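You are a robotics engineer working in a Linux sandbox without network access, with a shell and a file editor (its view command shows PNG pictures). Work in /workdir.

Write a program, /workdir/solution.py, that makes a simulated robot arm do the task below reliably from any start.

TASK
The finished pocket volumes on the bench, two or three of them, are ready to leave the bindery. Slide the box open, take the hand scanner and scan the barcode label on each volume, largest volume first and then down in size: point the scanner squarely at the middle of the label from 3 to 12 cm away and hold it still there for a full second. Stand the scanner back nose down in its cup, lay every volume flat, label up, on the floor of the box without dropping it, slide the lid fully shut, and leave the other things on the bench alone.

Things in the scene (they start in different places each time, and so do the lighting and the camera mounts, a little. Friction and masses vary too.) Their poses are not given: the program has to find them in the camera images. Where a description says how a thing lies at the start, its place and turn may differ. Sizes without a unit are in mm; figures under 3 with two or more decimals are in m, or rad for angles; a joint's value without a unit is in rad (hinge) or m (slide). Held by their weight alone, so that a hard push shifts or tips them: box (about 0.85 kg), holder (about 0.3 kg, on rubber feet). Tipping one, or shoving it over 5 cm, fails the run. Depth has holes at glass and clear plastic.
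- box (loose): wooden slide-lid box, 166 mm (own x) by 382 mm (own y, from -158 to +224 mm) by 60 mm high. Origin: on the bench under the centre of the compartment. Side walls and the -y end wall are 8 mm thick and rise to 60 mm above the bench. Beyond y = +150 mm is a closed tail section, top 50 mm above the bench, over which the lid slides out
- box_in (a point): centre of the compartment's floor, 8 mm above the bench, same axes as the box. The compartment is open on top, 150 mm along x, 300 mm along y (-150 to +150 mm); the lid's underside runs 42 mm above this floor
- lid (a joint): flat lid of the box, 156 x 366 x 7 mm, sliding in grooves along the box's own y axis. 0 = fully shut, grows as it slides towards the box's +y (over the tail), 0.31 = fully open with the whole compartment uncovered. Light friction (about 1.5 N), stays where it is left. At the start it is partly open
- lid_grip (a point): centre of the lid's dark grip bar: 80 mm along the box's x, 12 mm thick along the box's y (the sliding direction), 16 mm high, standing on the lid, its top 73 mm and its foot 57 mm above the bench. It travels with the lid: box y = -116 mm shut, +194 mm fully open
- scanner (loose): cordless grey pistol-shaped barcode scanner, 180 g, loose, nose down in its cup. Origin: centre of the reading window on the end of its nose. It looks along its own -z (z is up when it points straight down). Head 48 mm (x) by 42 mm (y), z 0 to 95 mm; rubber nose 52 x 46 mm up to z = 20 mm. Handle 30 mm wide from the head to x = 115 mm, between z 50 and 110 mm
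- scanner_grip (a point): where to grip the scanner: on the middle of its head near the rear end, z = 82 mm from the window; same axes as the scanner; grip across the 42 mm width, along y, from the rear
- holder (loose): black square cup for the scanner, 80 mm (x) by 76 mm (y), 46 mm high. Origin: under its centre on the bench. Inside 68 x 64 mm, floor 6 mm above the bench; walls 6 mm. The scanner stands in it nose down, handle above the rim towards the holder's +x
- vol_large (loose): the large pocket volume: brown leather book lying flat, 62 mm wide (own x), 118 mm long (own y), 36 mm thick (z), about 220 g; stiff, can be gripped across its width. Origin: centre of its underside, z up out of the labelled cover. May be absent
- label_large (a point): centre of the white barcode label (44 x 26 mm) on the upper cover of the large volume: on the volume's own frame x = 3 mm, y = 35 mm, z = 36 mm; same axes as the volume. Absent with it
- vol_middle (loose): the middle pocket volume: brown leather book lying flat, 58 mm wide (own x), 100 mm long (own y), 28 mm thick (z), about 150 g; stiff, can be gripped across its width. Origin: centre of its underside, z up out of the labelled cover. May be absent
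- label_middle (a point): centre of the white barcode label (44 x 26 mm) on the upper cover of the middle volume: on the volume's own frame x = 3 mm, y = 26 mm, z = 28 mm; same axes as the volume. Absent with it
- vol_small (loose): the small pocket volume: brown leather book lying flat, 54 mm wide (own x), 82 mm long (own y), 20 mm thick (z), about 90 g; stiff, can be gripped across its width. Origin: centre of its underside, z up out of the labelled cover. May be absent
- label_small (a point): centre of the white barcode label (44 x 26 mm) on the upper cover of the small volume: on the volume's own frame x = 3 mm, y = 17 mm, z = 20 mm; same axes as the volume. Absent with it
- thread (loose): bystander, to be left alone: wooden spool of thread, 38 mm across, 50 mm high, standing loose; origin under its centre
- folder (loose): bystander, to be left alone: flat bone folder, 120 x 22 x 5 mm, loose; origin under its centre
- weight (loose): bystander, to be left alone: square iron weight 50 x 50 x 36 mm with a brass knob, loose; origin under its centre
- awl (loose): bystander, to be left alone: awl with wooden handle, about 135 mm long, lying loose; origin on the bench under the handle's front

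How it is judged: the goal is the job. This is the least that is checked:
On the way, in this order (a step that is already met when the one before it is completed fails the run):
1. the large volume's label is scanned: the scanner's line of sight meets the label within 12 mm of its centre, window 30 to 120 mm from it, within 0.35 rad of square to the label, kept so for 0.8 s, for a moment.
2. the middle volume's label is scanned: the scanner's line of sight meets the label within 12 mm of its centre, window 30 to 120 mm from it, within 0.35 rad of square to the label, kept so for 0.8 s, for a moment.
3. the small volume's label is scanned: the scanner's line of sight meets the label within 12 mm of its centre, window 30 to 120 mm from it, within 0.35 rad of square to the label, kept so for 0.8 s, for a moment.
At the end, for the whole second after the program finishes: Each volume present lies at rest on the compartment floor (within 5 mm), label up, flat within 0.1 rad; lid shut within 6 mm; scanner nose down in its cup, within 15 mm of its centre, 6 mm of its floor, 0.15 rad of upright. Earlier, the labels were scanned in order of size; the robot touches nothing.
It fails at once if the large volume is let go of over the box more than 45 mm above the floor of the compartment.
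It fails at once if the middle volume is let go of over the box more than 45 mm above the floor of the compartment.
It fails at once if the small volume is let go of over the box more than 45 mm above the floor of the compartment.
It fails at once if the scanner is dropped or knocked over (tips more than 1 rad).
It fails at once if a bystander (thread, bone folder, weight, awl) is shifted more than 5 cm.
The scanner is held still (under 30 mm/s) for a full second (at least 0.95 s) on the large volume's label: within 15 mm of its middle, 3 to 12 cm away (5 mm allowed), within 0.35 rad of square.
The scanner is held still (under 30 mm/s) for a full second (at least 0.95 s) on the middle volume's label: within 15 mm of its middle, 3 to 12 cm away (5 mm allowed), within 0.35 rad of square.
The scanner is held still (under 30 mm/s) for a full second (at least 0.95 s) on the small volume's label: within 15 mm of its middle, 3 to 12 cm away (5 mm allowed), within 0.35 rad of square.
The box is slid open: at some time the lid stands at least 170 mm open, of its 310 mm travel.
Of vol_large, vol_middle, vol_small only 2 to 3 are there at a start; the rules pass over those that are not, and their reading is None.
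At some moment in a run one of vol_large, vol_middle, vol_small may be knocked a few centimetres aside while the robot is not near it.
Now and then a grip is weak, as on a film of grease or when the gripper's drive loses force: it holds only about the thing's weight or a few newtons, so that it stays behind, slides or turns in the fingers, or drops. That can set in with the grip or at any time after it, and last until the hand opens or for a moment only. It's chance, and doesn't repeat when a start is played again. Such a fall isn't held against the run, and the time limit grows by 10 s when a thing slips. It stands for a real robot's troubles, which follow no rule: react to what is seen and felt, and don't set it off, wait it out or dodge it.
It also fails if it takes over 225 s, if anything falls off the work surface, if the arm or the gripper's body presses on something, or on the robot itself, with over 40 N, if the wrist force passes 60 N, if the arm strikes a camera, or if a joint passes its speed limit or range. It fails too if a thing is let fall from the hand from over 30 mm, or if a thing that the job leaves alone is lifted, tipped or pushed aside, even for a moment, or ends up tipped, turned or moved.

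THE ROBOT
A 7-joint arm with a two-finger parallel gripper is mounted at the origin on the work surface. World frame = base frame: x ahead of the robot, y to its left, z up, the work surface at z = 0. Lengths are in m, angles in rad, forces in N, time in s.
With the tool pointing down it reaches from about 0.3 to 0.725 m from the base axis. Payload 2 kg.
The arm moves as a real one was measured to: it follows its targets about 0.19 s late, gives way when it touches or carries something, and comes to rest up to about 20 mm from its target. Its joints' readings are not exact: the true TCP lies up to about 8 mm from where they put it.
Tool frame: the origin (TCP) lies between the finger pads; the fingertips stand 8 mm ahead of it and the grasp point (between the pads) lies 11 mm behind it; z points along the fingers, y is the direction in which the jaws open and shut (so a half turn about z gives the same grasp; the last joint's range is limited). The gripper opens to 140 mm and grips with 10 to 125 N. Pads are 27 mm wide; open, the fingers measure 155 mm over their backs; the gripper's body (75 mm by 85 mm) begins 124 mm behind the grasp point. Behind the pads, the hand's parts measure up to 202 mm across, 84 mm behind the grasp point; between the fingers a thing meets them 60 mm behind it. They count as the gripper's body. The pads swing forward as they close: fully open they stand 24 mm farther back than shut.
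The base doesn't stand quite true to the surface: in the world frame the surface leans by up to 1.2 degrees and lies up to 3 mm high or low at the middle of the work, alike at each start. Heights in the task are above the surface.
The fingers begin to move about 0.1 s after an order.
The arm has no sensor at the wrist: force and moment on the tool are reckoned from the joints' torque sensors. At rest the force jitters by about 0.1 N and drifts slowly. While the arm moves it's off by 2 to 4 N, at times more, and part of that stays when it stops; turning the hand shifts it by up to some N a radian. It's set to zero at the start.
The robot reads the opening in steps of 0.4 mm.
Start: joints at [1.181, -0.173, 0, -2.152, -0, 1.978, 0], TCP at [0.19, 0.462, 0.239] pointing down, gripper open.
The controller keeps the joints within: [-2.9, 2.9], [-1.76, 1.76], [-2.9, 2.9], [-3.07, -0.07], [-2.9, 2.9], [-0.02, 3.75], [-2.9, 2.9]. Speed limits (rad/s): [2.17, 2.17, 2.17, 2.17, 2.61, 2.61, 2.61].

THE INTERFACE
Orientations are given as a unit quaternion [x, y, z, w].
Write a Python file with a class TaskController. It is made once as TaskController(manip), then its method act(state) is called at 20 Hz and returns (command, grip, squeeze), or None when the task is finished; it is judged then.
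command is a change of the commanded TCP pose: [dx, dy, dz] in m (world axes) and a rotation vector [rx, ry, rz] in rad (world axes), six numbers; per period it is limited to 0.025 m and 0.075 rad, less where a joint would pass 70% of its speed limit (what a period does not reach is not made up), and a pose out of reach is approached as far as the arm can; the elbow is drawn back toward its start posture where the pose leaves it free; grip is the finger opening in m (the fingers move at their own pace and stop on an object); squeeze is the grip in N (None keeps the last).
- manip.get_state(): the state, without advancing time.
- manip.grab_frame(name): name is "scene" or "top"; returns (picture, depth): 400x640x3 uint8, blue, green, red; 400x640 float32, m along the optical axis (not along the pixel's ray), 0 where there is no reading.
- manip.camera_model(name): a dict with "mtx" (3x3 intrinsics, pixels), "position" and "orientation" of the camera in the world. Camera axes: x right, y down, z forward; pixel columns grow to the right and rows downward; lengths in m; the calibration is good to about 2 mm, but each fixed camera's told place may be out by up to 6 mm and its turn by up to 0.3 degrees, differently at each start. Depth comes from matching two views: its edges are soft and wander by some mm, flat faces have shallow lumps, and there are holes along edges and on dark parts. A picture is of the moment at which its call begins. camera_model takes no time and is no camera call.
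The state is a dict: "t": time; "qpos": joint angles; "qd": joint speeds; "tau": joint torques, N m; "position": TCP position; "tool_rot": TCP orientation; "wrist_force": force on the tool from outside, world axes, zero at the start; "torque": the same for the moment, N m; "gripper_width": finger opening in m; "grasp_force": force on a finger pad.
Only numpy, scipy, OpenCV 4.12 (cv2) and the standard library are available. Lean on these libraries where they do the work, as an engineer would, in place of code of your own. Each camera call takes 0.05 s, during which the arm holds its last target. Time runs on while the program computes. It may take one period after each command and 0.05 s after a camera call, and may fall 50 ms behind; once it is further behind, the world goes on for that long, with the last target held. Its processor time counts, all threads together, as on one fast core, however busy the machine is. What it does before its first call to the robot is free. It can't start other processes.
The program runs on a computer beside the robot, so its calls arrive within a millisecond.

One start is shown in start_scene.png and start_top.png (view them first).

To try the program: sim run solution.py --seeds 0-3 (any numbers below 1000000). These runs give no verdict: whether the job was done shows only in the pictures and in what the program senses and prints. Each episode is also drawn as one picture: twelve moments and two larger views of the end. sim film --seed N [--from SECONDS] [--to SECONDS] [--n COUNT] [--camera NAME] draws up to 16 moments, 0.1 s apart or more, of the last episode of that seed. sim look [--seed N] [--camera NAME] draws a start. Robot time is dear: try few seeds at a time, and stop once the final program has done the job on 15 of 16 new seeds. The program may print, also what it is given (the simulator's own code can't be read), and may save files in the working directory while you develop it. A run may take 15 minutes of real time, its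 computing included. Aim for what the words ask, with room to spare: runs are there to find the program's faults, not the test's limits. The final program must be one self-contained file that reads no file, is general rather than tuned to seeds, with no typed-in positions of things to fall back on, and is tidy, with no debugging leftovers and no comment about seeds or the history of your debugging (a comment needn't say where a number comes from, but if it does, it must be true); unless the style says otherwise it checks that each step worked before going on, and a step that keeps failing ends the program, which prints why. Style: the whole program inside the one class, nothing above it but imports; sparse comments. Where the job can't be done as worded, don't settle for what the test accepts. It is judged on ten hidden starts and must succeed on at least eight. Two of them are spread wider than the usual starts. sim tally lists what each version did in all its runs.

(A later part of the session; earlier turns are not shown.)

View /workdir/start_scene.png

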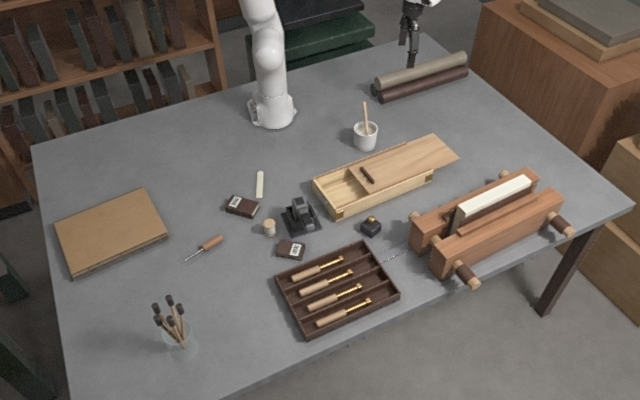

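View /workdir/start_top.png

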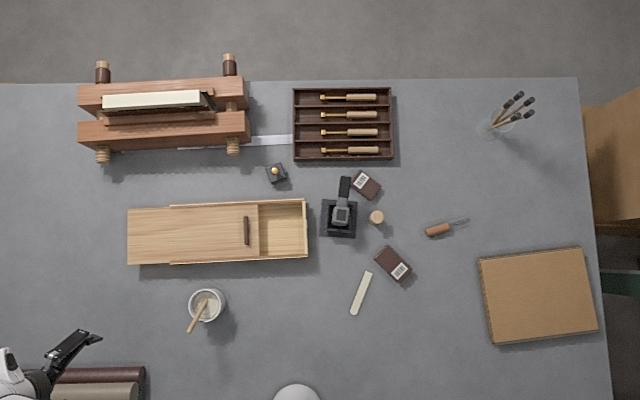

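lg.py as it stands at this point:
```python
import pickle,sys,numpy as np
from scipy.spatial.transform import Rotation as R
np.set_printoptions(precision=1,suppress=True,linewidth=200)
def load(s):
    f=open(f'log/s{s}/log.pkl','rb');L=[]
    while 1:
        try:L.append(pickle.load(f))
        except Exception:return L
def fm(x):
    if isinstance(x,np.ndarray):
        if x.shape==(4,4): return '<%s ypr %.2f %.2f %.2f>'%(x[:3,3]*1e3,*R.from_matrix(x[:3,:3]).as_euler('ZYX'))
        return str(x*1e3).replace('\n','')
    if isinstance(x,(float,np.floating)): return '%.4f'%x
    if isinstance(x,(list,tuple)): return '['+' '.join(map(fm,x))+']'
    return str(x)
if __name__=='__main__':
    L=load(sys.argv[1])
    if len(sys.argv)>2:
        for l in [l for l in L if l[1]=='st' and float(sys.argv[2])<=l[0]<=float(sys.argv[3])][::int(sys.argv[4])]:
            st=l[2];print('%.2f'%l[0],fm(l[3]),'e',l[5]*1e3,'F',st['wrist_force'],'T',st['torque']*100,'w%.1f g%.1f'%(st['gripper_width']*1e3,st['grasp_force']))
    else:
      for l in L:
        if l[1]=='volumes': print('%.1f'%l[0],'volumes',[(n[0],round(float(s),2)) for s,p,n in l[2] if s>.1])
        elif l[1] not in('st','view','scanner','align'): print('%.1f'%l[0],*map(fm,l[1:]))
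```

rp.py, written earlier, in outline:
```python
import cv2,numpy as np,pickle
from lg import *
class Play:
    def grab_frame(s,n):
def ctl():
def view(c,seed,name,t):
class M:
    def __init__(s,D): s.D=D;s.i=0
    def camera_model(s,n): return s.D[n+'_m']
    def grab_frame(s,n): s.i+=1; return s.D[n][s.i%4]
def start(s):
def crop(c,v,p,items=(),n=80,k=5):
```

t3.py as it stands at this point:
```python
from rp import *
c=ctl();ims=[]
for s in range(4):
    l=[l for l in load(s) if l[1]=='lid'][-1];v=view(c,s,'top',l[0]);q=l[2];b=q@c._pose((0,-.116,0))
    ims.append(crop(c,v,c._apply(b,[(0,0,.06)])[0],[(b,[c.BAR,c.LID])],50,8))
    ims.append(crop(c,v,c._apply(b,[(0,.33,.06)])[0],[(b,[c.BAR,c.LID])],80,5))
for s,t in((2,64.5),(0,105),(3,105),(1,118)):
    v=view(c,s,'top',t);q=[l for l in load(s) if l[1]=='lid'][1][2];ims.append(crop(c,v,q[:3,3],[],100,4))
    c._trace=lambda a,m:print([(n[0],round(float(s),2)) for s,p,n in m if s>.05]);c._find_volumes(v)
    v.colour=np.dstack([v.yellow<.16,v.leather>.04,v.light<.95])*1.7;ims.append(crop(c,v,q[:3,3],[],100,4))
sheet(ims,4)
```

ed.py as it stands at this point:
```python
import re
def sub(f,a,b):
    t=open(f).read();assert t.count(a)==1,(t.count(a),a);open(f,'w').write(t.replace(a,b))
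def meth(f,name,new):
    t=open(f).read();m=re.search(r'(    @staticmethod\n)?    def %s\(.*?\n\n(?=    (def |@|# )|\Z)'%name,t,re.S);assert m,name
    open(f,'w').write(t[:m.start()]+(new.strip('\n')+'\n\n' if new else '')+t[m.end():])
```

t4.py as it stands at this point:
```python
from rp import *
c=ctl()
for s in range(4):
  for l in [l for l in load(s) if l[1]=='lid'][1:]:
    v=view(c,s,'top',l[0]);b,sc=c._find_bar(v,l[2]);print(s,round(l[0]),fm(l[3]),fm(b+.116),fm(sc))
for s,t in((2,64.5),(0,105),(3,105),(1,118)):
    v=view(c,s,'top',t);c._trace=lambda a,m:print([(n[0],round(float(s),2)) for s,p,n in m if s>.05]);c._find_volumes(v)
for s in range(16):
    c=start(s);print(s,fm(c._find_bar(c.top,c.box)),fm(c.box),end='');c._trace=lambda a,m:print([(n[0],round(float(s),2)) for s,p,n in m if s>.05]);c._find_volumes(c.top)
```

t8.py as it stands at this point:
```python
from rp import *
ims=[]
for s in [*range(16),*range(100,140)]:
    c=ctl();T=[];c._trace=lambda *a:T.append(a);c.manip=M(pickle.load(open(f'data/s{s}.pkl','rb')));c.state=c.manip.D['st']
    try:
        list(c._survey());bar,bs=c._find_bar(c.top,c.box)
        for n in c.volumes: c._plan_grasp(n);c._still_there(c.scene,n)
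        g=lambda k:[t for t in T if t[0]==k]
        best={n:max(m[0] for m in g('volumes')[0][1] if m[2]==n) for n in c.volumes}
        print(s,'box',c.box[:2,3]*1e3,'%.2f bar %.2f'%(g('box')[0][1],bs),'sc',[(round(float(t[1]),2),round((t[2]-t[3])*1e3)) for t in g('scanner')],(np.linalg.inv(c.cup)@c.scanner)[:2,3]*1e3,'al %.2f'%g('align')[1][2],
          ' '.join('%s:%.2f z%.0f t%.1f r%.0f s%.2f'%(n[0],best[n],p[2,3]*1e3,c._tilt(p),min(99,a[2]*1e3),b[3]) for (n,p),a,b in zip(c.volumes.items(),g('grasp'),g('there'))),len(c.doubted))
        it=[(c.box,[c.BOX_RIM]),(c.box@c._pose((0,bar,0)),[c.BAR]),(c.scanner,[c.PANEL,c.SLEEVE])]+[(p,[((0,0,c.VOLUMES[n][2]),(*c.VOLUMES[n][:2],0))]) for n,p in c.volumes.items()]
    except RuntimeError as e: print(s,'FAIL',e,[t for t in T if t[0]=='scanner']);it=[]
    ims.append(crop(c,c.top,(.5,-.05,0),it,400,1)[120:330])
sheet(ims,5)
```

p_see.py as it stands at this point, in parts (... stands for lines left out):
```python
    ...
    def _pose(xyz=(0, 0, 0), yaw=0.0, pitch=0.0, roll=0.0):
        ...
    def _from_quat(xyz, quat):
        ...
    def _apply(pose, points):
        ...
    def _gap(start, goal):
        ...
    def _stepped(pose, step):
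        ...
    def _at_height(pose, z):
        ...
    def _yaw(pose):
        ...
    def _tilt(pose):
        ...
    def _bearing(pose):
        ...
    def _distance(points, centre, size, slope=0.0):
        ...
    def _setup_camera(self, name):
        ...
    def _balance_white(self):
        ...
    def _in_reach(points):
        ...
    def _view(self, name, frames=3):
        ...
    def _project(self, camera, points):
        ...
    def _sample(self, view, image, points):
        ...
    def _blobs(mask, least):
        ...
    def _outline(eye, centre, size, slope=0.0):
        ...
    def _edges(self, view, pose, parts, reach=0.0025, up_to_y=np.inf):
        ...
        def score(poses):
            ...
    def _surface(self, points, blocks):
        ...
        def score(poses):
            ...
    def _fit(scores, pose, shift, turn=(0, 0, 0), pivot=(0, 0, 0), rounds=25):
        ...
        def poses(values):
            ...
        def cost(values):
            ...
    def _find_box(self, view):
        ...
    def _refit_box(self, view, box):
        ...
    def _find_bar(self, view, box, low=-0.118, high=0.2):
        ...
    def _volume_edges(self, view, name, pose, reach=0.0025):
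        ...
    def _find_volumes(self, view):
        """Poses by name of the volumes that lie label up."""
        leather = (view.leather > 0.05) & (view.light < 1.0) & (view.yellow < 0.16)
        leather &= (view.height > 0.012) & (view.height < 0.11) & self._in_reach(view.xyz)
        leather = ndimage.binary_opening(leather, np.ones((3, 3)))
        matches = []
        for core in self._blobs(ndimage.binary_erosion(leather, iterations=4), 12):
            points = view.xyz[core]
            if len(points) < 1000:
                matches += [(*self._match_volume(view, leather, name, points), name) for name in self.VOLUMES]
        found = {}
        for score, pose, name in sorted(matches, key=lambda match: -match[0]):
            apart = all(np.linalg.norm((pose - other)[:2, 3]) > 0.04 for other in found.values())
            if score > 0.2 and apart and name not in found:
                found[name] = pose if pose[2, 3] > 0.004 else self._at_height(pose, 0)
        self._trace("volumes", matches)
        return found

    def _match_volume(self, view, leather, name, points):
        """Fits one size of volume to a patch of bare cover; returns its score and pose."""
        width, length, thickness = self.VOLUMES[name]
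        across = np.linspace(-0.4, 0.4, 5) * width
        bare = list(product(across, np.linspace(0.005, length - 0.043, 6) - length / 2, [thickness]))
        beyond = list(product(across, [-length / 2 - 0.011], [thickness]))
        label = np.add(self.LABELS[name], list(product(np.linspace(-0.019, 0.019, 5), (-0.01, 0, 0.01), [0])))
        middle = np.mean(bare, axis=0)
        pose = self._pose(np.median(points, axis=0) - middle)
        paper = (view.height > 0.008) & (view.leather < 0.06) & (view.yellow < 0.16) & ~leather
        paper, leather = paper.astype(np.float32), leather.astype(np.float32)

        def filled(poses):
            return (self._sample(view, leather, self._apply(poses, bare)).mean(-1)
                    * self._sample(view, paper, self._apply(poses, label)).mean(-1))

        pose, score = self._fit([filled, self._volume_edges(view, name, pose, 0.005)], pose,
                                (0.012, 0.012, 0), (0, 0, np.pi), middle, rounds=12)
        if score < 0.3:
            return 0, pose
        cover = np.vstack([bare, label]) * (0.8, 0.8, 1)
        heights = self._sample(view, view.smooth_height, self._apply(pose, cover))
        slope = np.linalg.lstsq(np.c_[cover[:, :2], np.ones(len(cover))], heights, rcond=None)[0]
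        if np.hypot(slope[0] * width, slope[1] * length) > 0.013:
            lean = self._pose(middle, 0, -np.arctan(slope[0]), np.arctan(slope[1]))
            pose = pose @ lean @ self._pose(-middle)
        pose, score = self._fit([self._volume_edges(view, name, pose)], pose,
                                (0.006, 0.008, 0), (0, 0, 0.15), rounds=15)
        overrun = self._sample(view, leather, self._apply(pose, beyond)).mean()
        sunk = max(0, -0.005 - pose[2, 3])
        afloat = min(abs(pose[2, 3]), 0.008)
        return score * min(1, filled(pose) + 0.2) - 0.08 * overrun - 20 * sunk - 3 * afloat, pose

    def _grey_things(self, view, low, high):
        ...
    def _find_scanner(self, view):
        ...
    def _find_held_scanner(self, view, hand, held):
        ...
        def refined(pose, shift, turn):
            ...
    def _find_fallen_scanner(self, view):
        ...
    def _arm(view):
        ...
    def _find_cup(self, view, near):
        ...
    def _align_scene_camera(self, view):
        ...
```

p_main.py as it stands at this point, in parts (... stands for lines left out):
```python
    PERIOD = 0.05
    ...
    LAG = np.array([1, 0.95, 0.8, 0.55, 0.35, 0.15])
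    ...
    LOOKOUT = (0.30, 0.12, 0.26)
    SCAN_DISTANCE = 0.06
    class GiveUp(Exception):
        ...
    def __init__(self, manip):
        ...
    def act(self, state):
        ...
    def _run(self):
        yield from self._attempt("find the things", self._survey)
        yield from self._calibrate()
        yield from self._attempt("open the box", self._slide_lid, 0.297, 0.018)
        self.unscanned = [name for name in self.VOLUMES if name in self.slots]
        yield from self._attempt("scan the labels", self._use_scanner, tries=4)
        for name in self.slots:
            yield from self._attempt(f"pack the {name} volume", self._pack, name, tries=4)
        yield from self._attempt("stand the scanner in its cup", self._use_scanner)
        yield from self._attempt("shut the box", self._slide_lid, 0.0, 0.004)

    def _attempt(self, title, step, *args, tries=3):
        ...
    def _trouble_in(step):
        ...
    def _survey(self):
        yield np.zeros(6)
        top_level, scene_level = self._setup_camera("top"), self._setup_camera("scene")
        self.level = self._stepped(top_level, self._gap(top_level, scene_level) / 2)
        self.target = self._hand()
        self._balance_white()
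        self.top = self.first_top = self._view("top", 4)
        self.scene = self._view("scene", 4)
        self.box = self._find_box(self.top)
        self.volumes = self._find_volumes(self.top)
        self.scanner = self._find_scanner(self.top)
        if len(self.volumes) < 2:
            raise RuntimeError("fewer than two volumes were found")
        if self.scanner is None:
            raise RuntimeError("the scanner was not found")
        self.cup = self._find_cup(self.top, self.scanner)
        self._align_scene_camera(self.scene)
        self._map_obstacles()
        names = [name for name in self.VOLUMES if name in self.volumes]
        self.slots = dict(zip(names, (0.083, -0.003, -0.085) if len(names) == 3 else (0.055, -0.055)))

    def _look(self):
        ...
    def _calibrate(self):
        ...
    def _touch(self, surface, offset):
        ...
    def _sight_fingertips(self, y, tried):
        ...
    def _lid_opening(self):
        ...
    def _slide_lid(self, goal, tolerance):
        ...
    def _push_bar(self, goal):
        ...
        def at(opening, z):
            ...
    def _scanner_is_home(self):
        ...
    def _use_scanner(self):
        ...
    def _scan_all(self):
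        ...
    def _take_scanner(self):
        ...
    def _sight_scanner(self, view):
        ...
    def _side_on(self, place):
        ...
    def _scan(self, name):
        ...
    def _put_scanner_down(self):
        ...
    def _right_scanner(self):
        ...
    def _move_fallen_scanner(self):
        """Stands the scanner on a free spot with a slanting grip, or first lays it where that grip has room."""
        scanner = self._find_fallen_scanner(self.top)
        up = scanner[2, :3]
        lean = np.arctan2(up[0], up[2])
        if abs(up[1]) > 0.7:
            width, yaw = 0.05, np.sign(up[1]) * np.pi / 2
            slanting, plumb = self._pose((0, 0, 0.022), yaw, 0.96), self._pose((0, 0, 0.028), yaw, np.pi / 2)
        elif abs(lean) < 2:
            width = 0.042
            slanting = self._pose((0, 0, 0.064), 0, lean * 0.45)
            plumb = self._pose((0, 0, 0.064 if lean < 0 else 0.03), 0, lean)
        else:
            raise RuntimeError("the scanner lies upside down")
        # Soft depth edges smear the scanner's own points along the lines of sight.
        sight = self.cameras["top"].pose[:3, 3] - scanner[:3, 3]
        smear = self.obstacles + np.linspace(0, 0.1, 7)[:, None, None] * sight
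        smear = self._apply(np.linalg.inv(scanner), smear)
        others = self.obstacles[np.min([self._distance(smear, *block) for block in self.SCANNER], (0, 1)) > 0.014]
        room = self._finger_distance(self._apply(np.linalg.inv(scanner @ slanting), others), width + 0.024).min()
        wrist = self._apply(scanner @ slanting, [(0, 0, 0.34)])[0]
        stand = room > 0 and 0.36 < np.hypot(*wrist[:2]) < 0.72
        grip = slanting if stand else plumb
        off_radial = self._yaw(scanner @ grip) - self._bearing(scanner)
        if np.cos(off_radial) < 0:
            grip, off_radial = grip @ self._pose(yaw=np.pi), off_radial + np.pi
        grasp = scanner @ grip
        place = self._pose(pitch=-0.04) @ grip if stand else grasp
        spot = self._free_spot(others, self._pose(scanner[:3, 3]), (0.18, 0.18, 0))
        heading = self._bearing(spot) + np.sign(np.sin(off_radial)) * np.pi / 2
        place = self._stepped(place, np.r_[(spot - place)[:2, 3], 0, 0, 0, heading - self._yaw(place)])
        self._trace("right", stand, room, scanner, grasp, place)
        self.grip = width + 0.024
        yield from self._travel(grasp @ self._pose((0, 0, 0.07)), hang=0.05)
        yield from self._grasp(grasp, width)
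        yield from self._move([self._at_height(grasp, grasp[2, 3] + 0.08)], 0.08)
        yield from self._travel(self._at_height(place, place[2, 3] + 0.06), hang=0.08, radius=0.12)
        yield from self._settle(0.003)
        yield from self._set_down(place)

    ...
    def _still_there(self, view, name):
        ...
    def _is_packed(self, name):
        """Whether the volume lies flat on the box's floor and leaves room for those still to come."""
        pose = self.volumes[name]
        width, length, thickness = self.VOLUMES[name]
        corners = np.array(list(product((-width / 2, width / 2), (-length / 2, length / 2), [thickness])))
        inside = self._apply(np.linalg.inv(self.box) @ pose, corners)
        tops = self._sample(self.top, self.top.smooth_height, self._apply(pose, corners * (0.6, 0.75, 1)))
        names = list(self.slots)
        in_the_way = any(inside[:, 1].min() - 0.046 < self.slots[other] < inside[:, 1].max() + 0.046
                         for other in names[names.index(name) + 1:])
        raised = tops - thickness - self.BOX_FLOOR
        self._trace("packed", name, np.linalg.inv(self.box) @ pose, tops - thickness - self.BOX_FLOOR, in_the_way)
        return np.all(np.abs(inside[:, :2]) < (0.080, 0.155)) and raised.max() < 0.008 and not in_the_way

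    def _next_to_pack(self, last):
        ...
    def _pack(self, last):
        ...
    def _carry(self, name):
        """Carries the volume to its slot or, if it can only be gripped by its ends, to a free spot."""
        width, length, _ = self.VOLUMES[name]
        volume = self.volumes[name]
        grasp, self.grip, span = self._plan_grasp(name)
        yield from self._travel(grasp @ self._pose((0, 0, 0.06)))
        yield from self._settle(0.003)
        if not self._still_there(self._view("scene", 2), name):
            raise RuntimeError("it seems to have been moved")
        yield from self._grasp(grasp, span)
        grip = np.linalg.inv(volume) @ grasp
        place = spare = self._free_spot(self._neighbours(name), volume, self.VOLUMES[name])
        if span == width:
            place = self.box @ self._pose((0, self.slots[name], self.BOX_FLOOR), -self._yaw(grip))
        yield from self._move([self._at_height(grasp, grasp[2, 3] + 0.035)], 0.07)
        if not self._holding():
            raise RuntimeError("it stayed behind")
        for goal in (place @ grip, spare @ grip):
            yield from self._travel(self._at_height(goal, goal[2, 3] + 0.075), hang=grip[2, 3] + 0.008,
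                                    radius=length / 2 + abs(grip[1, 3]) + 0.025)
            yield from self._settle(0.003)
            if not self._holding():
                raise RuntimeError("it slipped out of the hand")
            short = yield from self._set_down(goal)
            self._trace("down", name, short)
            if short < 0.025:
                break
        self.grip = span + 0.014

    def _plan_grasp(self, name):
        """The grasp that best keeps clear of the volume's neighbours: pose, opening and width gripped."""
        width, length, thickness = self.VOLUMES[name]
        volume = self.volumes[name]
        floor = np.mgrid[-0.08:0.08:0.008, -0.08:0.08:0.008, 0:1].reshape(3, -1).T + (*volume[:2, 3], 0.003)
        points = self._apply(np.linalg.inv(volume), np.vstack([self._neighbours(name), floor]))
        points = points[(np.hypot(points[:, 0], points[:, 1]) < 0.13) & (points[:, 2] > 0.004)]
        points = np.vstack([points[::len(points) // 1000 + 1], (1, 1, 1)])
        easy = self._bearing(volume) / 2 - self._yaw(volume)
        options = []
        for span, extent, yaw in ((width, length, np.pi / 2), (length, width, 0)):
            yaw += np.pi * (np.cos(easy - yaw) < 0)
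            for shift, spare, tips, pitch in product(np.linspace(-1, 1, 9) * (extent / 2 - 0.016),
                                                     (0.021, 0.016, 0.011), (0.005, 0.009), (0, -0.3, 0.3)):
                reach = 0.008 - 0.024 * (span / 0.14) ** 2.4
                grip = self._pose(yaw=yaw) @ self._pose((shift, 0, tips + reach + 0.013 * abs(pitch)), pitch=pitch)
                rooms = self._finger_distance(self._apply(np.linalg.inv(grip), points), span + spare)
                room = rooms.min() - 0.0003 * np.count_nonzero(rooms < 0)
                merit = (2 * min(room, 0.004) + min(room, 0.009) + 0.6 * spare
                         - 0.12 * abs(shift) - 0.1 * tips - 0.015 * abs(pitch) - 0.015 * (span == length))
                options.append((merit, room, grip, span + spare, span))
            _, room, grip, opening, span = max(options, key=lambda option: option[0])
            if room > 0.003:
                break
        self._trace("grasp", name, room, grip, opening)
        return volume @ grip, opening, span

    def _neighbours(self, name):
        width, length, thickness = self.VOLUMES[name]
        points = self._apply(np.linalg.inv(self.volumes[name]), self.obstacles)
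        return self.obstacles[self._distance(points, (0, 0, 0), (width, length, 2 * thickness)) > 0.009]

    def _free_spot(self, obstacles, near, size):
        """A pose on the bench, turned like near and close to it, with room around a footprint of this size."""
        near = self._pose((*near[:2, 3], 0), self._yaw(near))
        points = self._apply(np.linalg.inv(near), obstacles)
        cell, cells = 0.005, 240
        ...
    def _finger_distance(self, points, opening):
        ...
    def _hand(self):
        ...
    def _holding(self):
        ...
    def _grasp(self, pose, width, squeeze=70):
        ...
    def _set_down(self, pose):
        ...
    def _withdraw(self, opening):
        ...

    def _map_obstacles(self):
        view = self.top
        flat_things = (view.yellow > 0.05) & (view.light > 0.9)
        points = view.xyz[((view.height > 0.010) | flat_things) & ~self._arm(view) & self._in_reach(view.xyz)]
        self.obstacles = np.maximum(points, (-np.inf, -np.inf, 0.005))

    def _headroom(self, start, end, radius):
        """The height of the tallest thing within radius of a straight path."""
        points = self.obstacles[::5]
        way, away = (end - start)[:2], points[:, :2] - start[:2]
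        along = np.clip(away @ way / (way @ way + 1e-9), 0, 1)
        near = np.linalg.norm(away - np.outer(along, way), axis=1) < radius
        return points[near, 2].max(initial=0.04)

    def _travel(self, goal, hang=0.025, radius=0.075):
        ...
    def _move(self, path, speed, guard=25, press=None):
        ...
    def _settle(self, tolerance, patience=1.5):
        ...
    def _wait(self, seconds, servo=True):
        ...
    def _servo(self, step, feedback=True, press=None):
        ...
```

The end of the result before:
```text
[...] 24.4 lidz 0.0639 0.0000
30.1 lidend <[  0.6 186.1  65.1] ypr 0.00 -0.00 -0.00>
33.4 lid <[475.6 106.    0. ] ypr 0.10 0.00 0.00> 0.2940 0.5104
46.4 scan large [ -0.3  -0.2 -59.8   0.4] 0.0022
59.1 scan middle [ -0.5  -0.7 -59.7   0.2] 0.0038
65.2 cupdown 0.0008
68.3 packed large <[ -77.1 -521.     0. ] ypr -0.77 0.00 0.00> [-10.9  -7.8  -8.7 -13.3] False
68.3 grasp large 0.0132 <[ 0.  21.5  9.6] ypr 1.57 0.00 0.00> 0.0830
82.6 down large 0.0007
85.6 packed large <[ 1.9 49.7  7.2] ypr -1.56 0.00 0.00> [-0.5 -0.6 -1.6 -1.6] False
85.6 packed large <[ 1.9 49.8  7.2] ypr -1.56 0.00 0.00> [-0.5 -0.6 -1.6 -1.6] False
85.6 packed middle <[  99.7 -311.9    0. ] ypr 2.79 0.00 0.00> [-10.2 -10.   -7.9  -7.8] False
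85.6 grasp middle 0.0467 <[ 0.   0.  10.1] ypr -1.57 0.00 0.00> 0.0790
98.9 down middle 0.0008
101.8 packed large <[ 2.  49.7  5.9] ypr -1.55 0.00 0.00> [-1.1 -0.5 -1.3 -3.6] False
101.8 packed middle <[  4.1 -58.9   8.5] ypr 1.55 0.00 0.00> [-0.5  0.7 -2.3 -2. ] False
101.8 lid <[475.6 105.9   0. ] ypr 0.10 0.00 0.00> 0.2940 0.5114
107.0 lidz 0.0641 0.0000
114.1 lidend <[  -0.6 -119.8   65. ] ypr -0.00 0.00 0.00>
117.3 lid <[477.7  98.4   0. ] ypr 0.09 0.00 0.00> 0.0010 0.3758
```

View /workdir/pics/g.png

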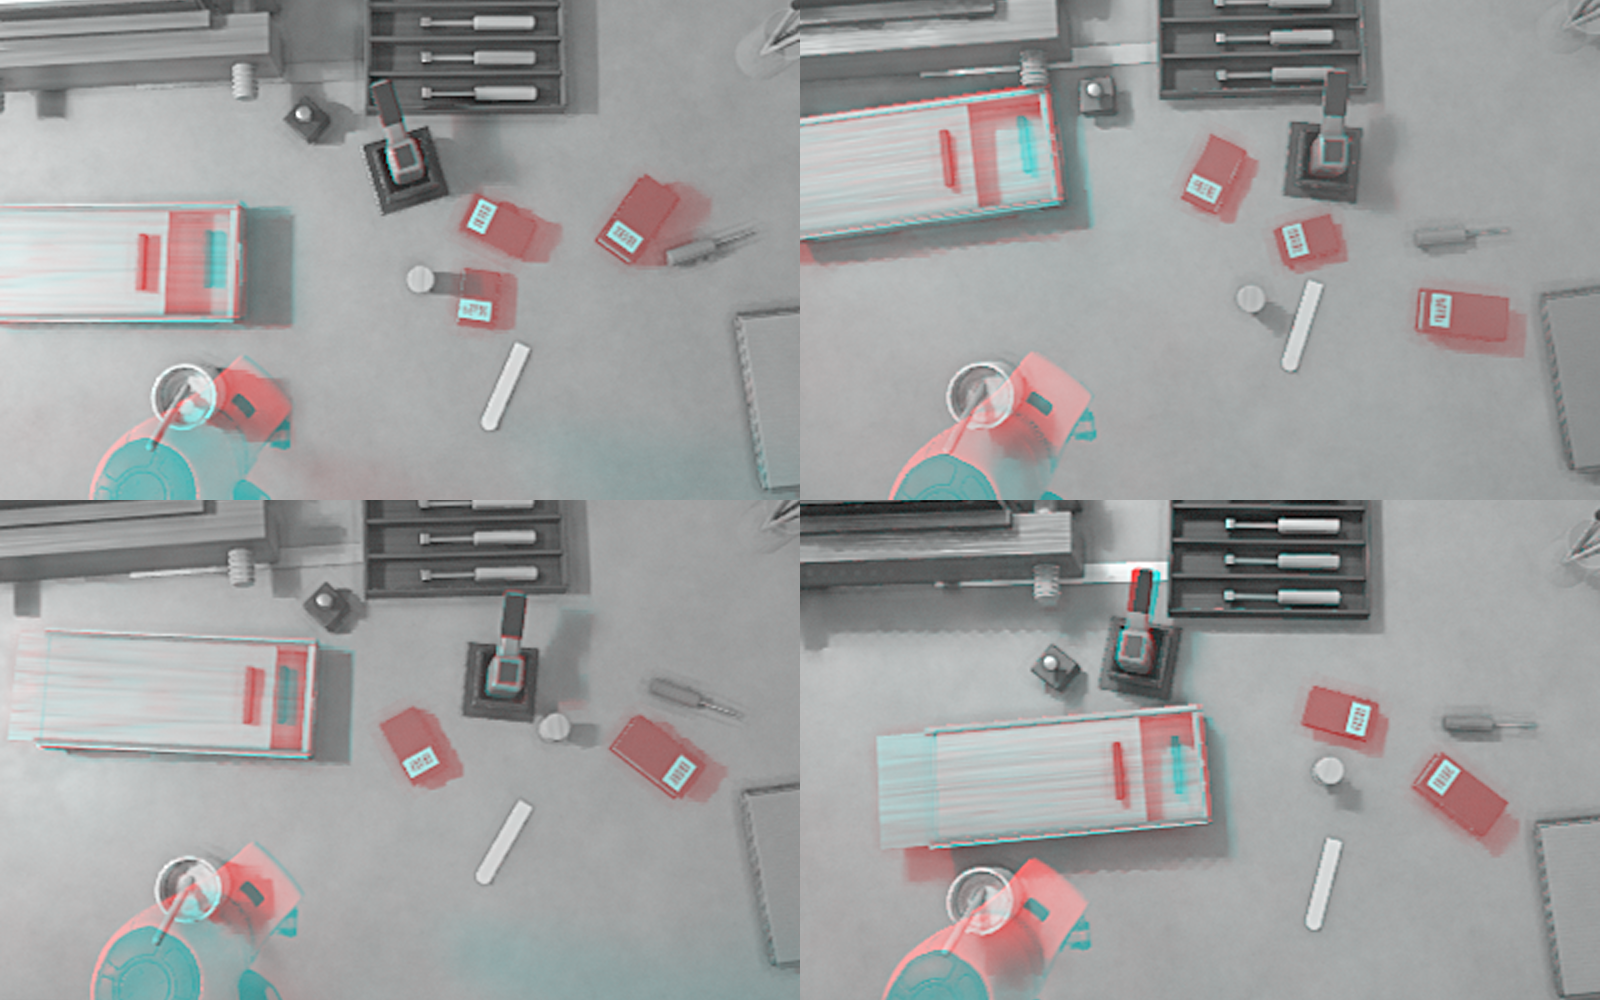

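```bash
cd /workdir; python3 lg.py 113 | grep -E 'there'; python3 lg.py 113 60 62.6 4;  python3 lg.py 116 | grep -E 'volumes'; cat > t3.py <<'E'
from rp import *
c=ctl();ims=[]
for s,t in((116,91),(116,110.6)):
    v=view(c,s,'top',t);q=[l for l in load(s) if l[1]=='lid'][1][2];ims.append(crop(c,v,q[:3,3],[],100,4))
    v.colour=np.dstack([v.yellow<.16,v.leather>.05,v.light<1])*1.7;ims.append(crop(c,v,q[:3,3],[],100,4))
for l in load(113):
    if l[1]=='st':H=l[3]
    if l[1]=='there' and 65<l[0]<110: ims.append(crop(c,view(c,113,'scene',l[0]),H[:3,3]))
sheet(ims,4)
E
python3 t3.py
```

View /workdir/pics/g.png

```text
47.2 there large [ -0.6  -2.2 -29.8] 0.3157
51.8 there middle [ 0.8  0.8 13.1] 0.3446
56.1 there small [-0.9  0.2  2.9] 0.3141
70.5 there large [ 0.5 -3.9 -9. ] 0.1093
79.5 there large [ -0.4  -1.9 -24.4] 0.3266
98.5 there large [-1.3  8.2 33.5] 0.2636
106.0 there large [-1.8  8.2 -2.5] 0.2592
121.3 there middle [ 1.4  0.3 26.4] 0.3162
138.7 there small [-1.   0.2 16.7] 0.3246
60.04 <[631.4 -58.1 115. ] ypr 0.29 0.00 -0.01> e [ 3.7  1.3 -4.1  7.7  1.3  3.1] F [-0.   0.1  0.3] T [-48.5   3.6   5.4] w41.4 g25.1
60.24 <[632.4 -56.6  97.4] ypr 0.29 0.00 -0.00> e [ 2.7 -0.2 -0.3  3.6 -0.5  1.9] F [-2.   0.  -1.5] T [-12.6  10.9 -63. ] w41.4 g25.1
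60.44 <[634.  -57.4  84.4] ypr 0.29 0.00 -0.00> e [ 1.1  0.5  2.7  1.  -1.8  1.1] F [-1.1 -1.6 -0.5] T [-57.3  -2.2 -42.6] w41.4 g25.1
60.64 <[634.8 -57.4  82.6] ypr 0.29 0.00 -0.00> e [ 0.3  0.6  1.5  0.6 -0.4  0.7] F [-0.2  0.7 -0.6] T [-41.9   3.2  -4.8] w41.4 g25.1
60.84 <[635.2 -56.2  82.7] ypr 0.30 -0.00 -0.00> e [-0.1 -0.6  1.1  0.2  0.5 -0.1] F [-1.6 -0.2 -0.1] T [-46.7  -0.3 -45.5] w41.4 g25.1
61.04 <[635.2 -56.6  82.6] ypr 0.30 -0.00 -0.00> e [-0.1 -0.2 -0.7  0.3  0.4 -0. ] F [-1.   0.   0.2] T [-57.2  -1.3 -25.3] w41.4 g25.1
61.24 <[635.5 -57.4  82. ] ypr 0.30 -0.00 -0.00> e [-0.4  0.6 -3.6  0.3  1.4  0.4] F [-0.5 -0.2 -0. ] T [-37.3   4.9 -22.1] w41.4 g25.1
61.44 <[635.7 -56.8  75.8] ypr 0.30 -0.00 -0.00> e [-0.5  0.  -2.2 -0.2  1.2 -0.1] F [-1.7 -0.5  0.6] T [-62.7  -2.5 -53.8] w41.4 g25.1
61.64 <[636.  -56.1  70.5] ypr 0.30 -0.00 -0.00> e [-0.9 -0.8 -2.  -0.4  1.7 -0.8] F [-1.4 -1.5  3.5] T [-62.5  17.5 -36.2] w41.4 g26.6
61.84 <[636.3 -56.   69.7] ypr 0.30 -0.00 -0.00> e [-1.2 -0.8 -6.2 -0.8  3.6  0.2] F [-3.2 -0.4  3. ] T [ 28.9  41.3 -78.8] w41.4 g27.3
62.04 <[636.4 -55.8  63.9] ypr 0.30 -0.01 -0.00> e [-1.3 -1.  -4.5 -1.1  5.4 -0.3] F [-1.4 -1.   5.4] T [-21.2   9.9 -48.3] w41.4 g32.1
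62.24 <[635.8 -55.9  56.1] ypr 0.30 -0.00 0.00> e [-0.7 -0.9  0.6 -1.1  1.7 -0.4] F [-1.1  2.6  5.1] T [-47.1  -6.6 -18.2] w41.8 g25.3
62.44 <[635.4 -56.1  53.9] ypr 0.30 -0.00 0.00> e [-0.2 -0.7  2.1 -1.  -0.1 -0.3] F [-0.   1.2  2.9] T [4.1 6.  0.2] w41.8 g25.2
0.1 volumes [('l', 0.24), ('m', 0.4), ('s', 0.26), ('m', 0.17), ('s', 0.39), ('l', 0.38), ('m', 0.25), ('s', 0.23)]
54.3 volumes [('l', 0.3), ('m', 0.39), ('s', 0.26), ('m', 0.17), ('s', 0.41), ('l', 0.39), ('m', 0.26), ('s', 0.24)]
71.9 volumes [('l', 0.28), ('m', 0.39), ('s', 0.26), ('m', 0.19), ('s', 0.4), ('l', 0.39), ('m', 0.26), ('s', 0.25)]
91.3 volumes [('l', 0.3), ('m', 0.39), ('s', 0.26), ('l', 0.15), ('m', 0.28), ('s', 0.26), ('m', 0.18), ('s', 0.4)]
91.3 volumes [('l', 0.3), ('m', 0.39), ('s', 0.26), ('l', 0.15), ('m', 0.28), ('s', 0.26), ('m', 0.18), ('s', 0.4)]
93.1 volumes [('l', 0.29), ('m', 0.39), ('s', 0.28), ('l', 0.25), ('m', 0.27), ('s', 0.25), ('m', 0.19), ('s', 0.41)]
93.1 volumes [('l', 0.29), ('m', 0.39), ('s', 0.28), ('l', 0.25), ('m', 0.27), ('s', 0.25), ('m', 0.19), ('s', 0.41)]
110.6 volumes [('l', 0.24), ('m', 0.33), ('s', 0.23), ('m', 0.27), ('s', 0.26), ('m', 0.18), ('s', 0.4)]
110.6 volumes [('l', 0.24), ('m', 0.33), ('s', 0.23), ('m', 0.27), ('s', 0.26), ('m', 0.18), ('s', 0.4)]
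128.0 volumes [('l', 0.25), ('m', 0.33), ('s', 0.22), ('m', 0.24), ('s', 0.36), ('l', 0.26), ('m', 0.29), ('s', 0.25)]
```

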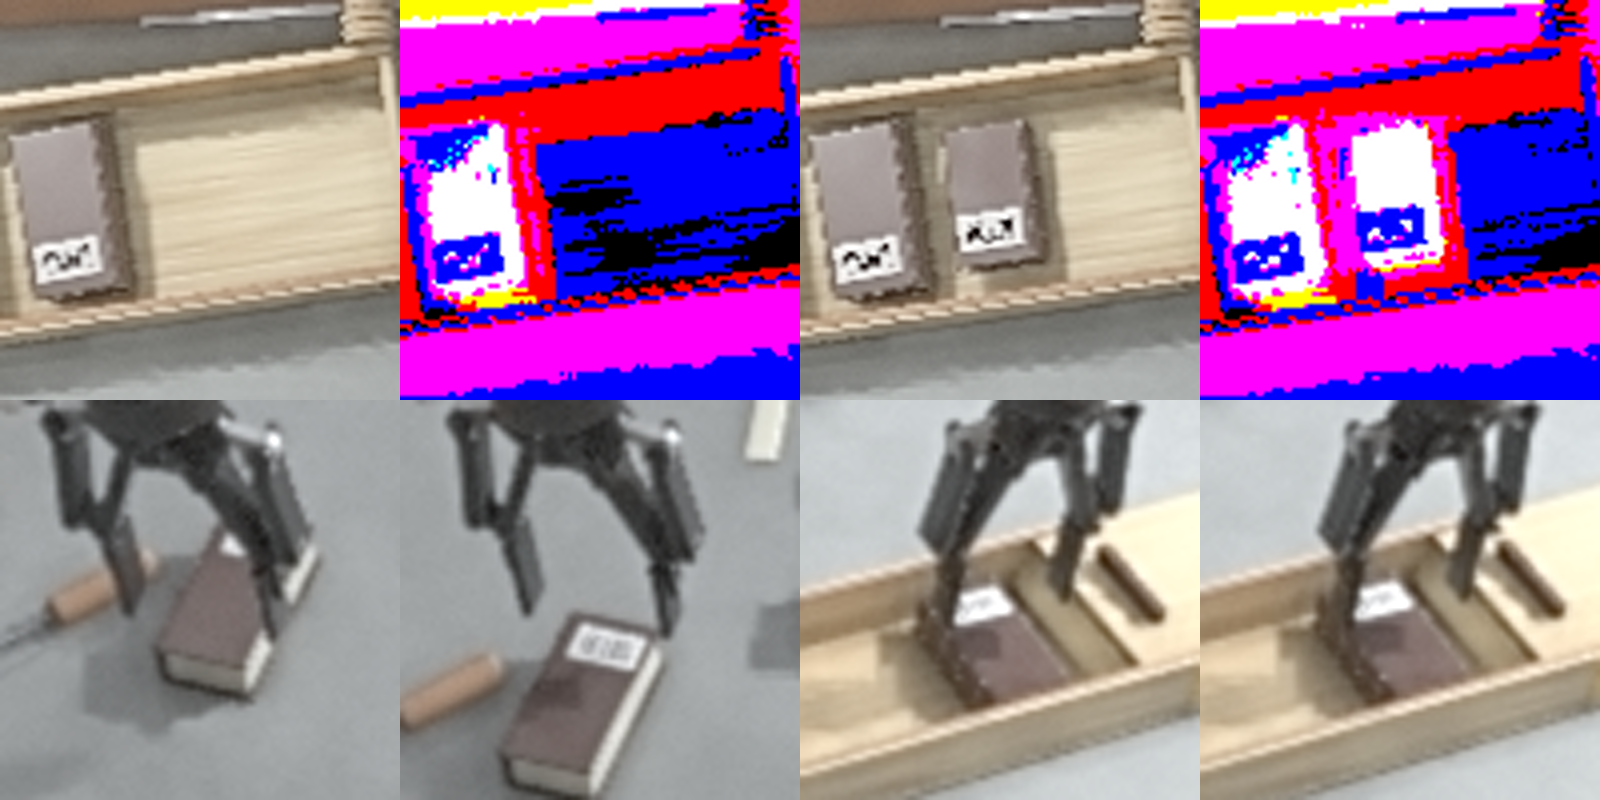

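```bash
cd /workdir; python3 - <<'E'
from ed import *
sub('p_see.py','''        leather = (view.leather > 0.05) & (view.light < 1.0) & (view.yellow < 0.16)
''','''        glare = (cv2.blur(view.leather, (5, 5)) > 0.02) & (view.yellow < 0.07) & (view.light > 0.75)
        glare &= cv2.morphologyEx(view.light, cv2.MORPH_GRADIENT, np.ones((3, 3))) < 0.15
        leather = glare | ((view.leather > 0.05) & (view.light < 1.0) & (view.yellow < 0.16))
''')
sub('p_see.py','''        paper = (view.height > 0.008) & (view.leather < 0.06) & (view.yellow < 0.16) & ~leather
''','''        paper = (view.height > 0.012) & (view.leather < 0.06) & (view.yellow < 0.1) & ~leather
''')
sub('p_see.py','''        leather = ndimage.binary_opening(leather, np.ones((3, 3)))
''','''        leather = ndimage.median_filter(leather, 3)
''')
sub('p_see.py','''        overrun = self._sample(view, leather, self._apply(pose, beyond)).mean()
''','''        beyond = self._apply(pose, beyond)
        overrun = np.mean(np.abs(self._sample(view, view.smooth_height, beyond) - beyond[:, 2]) < 0.006)
''')
sub('p_see.py','(0.012, 0.012, 0), (0, 0, np.pi), middle, rounds=12','(0.015, 0.015, 0), (0, 0, np.pi), middle, rounds=16')
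sub('p_main.py','(0.083, -0.003, -0.085)','(0.088, 0.0, -0.084)')
sub('p_main.py','''inside[:, 1].min() - 0.046 < self.slots[other] < inside[:, 1].max() + 0.046''','''inside[:, 1].min() - 0.04 < self.slots[other] < inside[:, 1].max() + 0.04''')
sub('p_main.py','name, tries=4','name, tries=5')
sub('p_main.py','''        # Soft depth edges smear the scanner's own points along the lines of sight.
        sight = self.cameras["top"].pose[:3, 3] - scanner[:3, 3]
        smear = self.obstacles + np.linspace(0, 0.1, 7)[:, None, None] * sight
        smear = self._apply(np.linalg.inv(scanner), smear)
        others = self.obstacles[np.min([self._distance(smear, *block) for block in self.SCANNER], (0, 1)) > 0.014]
''','''        others = self._obstacles_besides(scanner, self.SCANNER, 0.014)
''')
meth('p_main.py','_neighbours','''
    def _neighbours(self, name):
        width, length, thickness = self.VOLUMES[name]
        return self._obstacles_besides(self.volumes[name], [((0, 0, 0), (width, length, 2 * thickness))], 0.008)
''')
sub('p_main.py','''    def _headroom(''','''    def _obstacles_besides(self, pose, blocks, margin):
        """Leaves out a thing's own points, which soft depth edges smear along the lines of sight."""
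        sight = self.cameras["top"].pose[:3, 3] - pose[:3, 3]
        own = np.linalg.norm(self.obstacles - pose[:3, 3], axis=1) < 0.2
        smear = self._apply(np.linalg.inv(pose), self.obstacles[own] + np.linspace(0, 0.1, 11)[:, None, None] * sight)
        own[own] = np.min([self._distance(smear, *block) for block in blocks], axis=(0, 1)) < margin
        return self.obstacles[~own]

    def _headroom(''')
E
cat > t4.py <<'E'
from rp import *
c=ctl()
for s,t in((116,91),(116,93),(116,110.6),(116,128),(113,151),(125,99),(127,101),(7,185),(8,183)):
    v=view(c,s,'top',t);c._trace=lambda a,m:print([(n[0],round(float(s),2)) for s,p,n in m if s>.05]);print({n:round(c._tilt(p),2) for n,p in c._find_volumes(v).items()})
E
python3 t4.py; OMP_NUM_THREADS=1 python3 t8.py | sed 's/ z0 t0.0//g' > t8b.log; diff <(awk '{print $1,gsub(/l:/,""),gsub(/m:/,""),gsub(/s:/,"")}' t8.log) <(awk '{print $1,gsub(/l:/,""),gsub(/m:/,""),gsub(/s:/,"")}' t8b.log); grep -E ' z|FAIL| r-?[0-9] |:0.2' t8b.log
```

```text
[('l', 0.3), ('m', 0.39), ('s', 0.34), ('l', 0.31), ('m', 0.28), ('s', 0.2), ('m', 0.24), ('s', 0.4), ('s', 0.08)]
{'small': np.float64(0.0), 'middle': np.float64(0.0), 'large': np.float64(0.0)}
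[('l', 0.29), ('m', 0.39), ('s', 0.34), ('l', 0.31), ('m', 0.28), ('s', 0.2), ('l', 0.05), ('m', 0.19), ('s', 0.41), ('s', 0.09)]
{'small': np.float64(0.0), 'middle': np.float64(0.0), 'large': np.float64(0.0)}
[('l', 0.24), ('m', 0.33), ('s', 0.22), ('l', 0.31), ('m', 0.3), ('s', 0.2), ('m', 0.18), ('s', 0.4), ('s', 0.09)]
{'small': np.float64(0.0), 'middle': np.float64(0.0), 'large': np.float64(0.0)}
[('l', 0.26), ('m', 0.33), ('s', 0.23), ('l', 0.31), ('m', 0.26), ('s', 0.2), ('l', 0.17), ('m', 0.25), ('s', 0.36), ('s', 0.09)]
{'small': np.float64(0.0), 'middle': np.float64(0.0), 'large': np.float64(0.0)}
[('l', 0.31), ('m', 0.28), ('s', 0.23), ('l', 0.17), ('m', 0.25), ('s', 0.37), ('l', 0.23), ('m', 0.37), ('s', 0.31), ('s', 0.06)]
{'middle': np.float64(0.0), 'small': np.float64(0.0), 'large': np.float64(0.0)}
[('l', 0.24), ('m', 0.25), ('s', 0.22), ('l', 0.28), ('m', 0.36), ('s', 0.26), ('s', 0.08), ('s', 0.06)]
{'middle': np.float64(0.0), 'large': np.float64(0.0)}
[('l', 0.33), ('m', 0.39), ('s', 0.32), ('l', 0.36), ('m', 0.25), ('s', 0.24)]
{'middle': np.float64(0.0), 'large': np.float64(0.0)}
[('l', 0.26), ('m', 0.17), ('s', 0.17), ('l', 0.28), ('m', 0.32), ('s', 0.21), ('l', 0.14), ('m', 0.2), ('s', 0.36)]
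{'small': np.float64(0.0), 'middle': np.float64(0.0), 'large': np.float64(0.0)}
[('l', 0.24), ('m', 0.4), ('s', 0.28), ('l', 0.4), ('m', 0.32), ('s', 0.31), ('l', 0.15), ('m', 0.29), ('s', 0.42)]
{'small': np.float64(0.0), 'middle': np.float64(0.0), 'large': np.float64(0.0)}
122 box [517.3 185. ] 0.36 bar 0.34 sc [(0.39, 1)] [ 2.1 -1. ] al 0.35 l:0.36 r9 s0.35 m:0.34 r78 s0.35 0
126 box [492.7 142.5] 0.39 bar 0.25 sc [(0.53, -2)] [-2.3  3.5] al 0.30 m:0.41 r38 s0.32 l:0.39 r42 s0.32 s:0.38 z0 t0.2 r8 s0.29 1
127 box [475.2 104.8] 0.36 bar 0.40 sc [(0.55, -6)] [0.8 3.6] al 0.30 m:0.40 r9 s0.30 l:0.38 r41 s0.31 0
134 box [463.8 286.3] 0.33 bar 0.36 sc [(0.51, -4)] [-1.3  1.9] al 0.30 s:0.40 r99 s0.32 l:0.36 r9 s0.28 m:0.35 r19 s0.30 0
```

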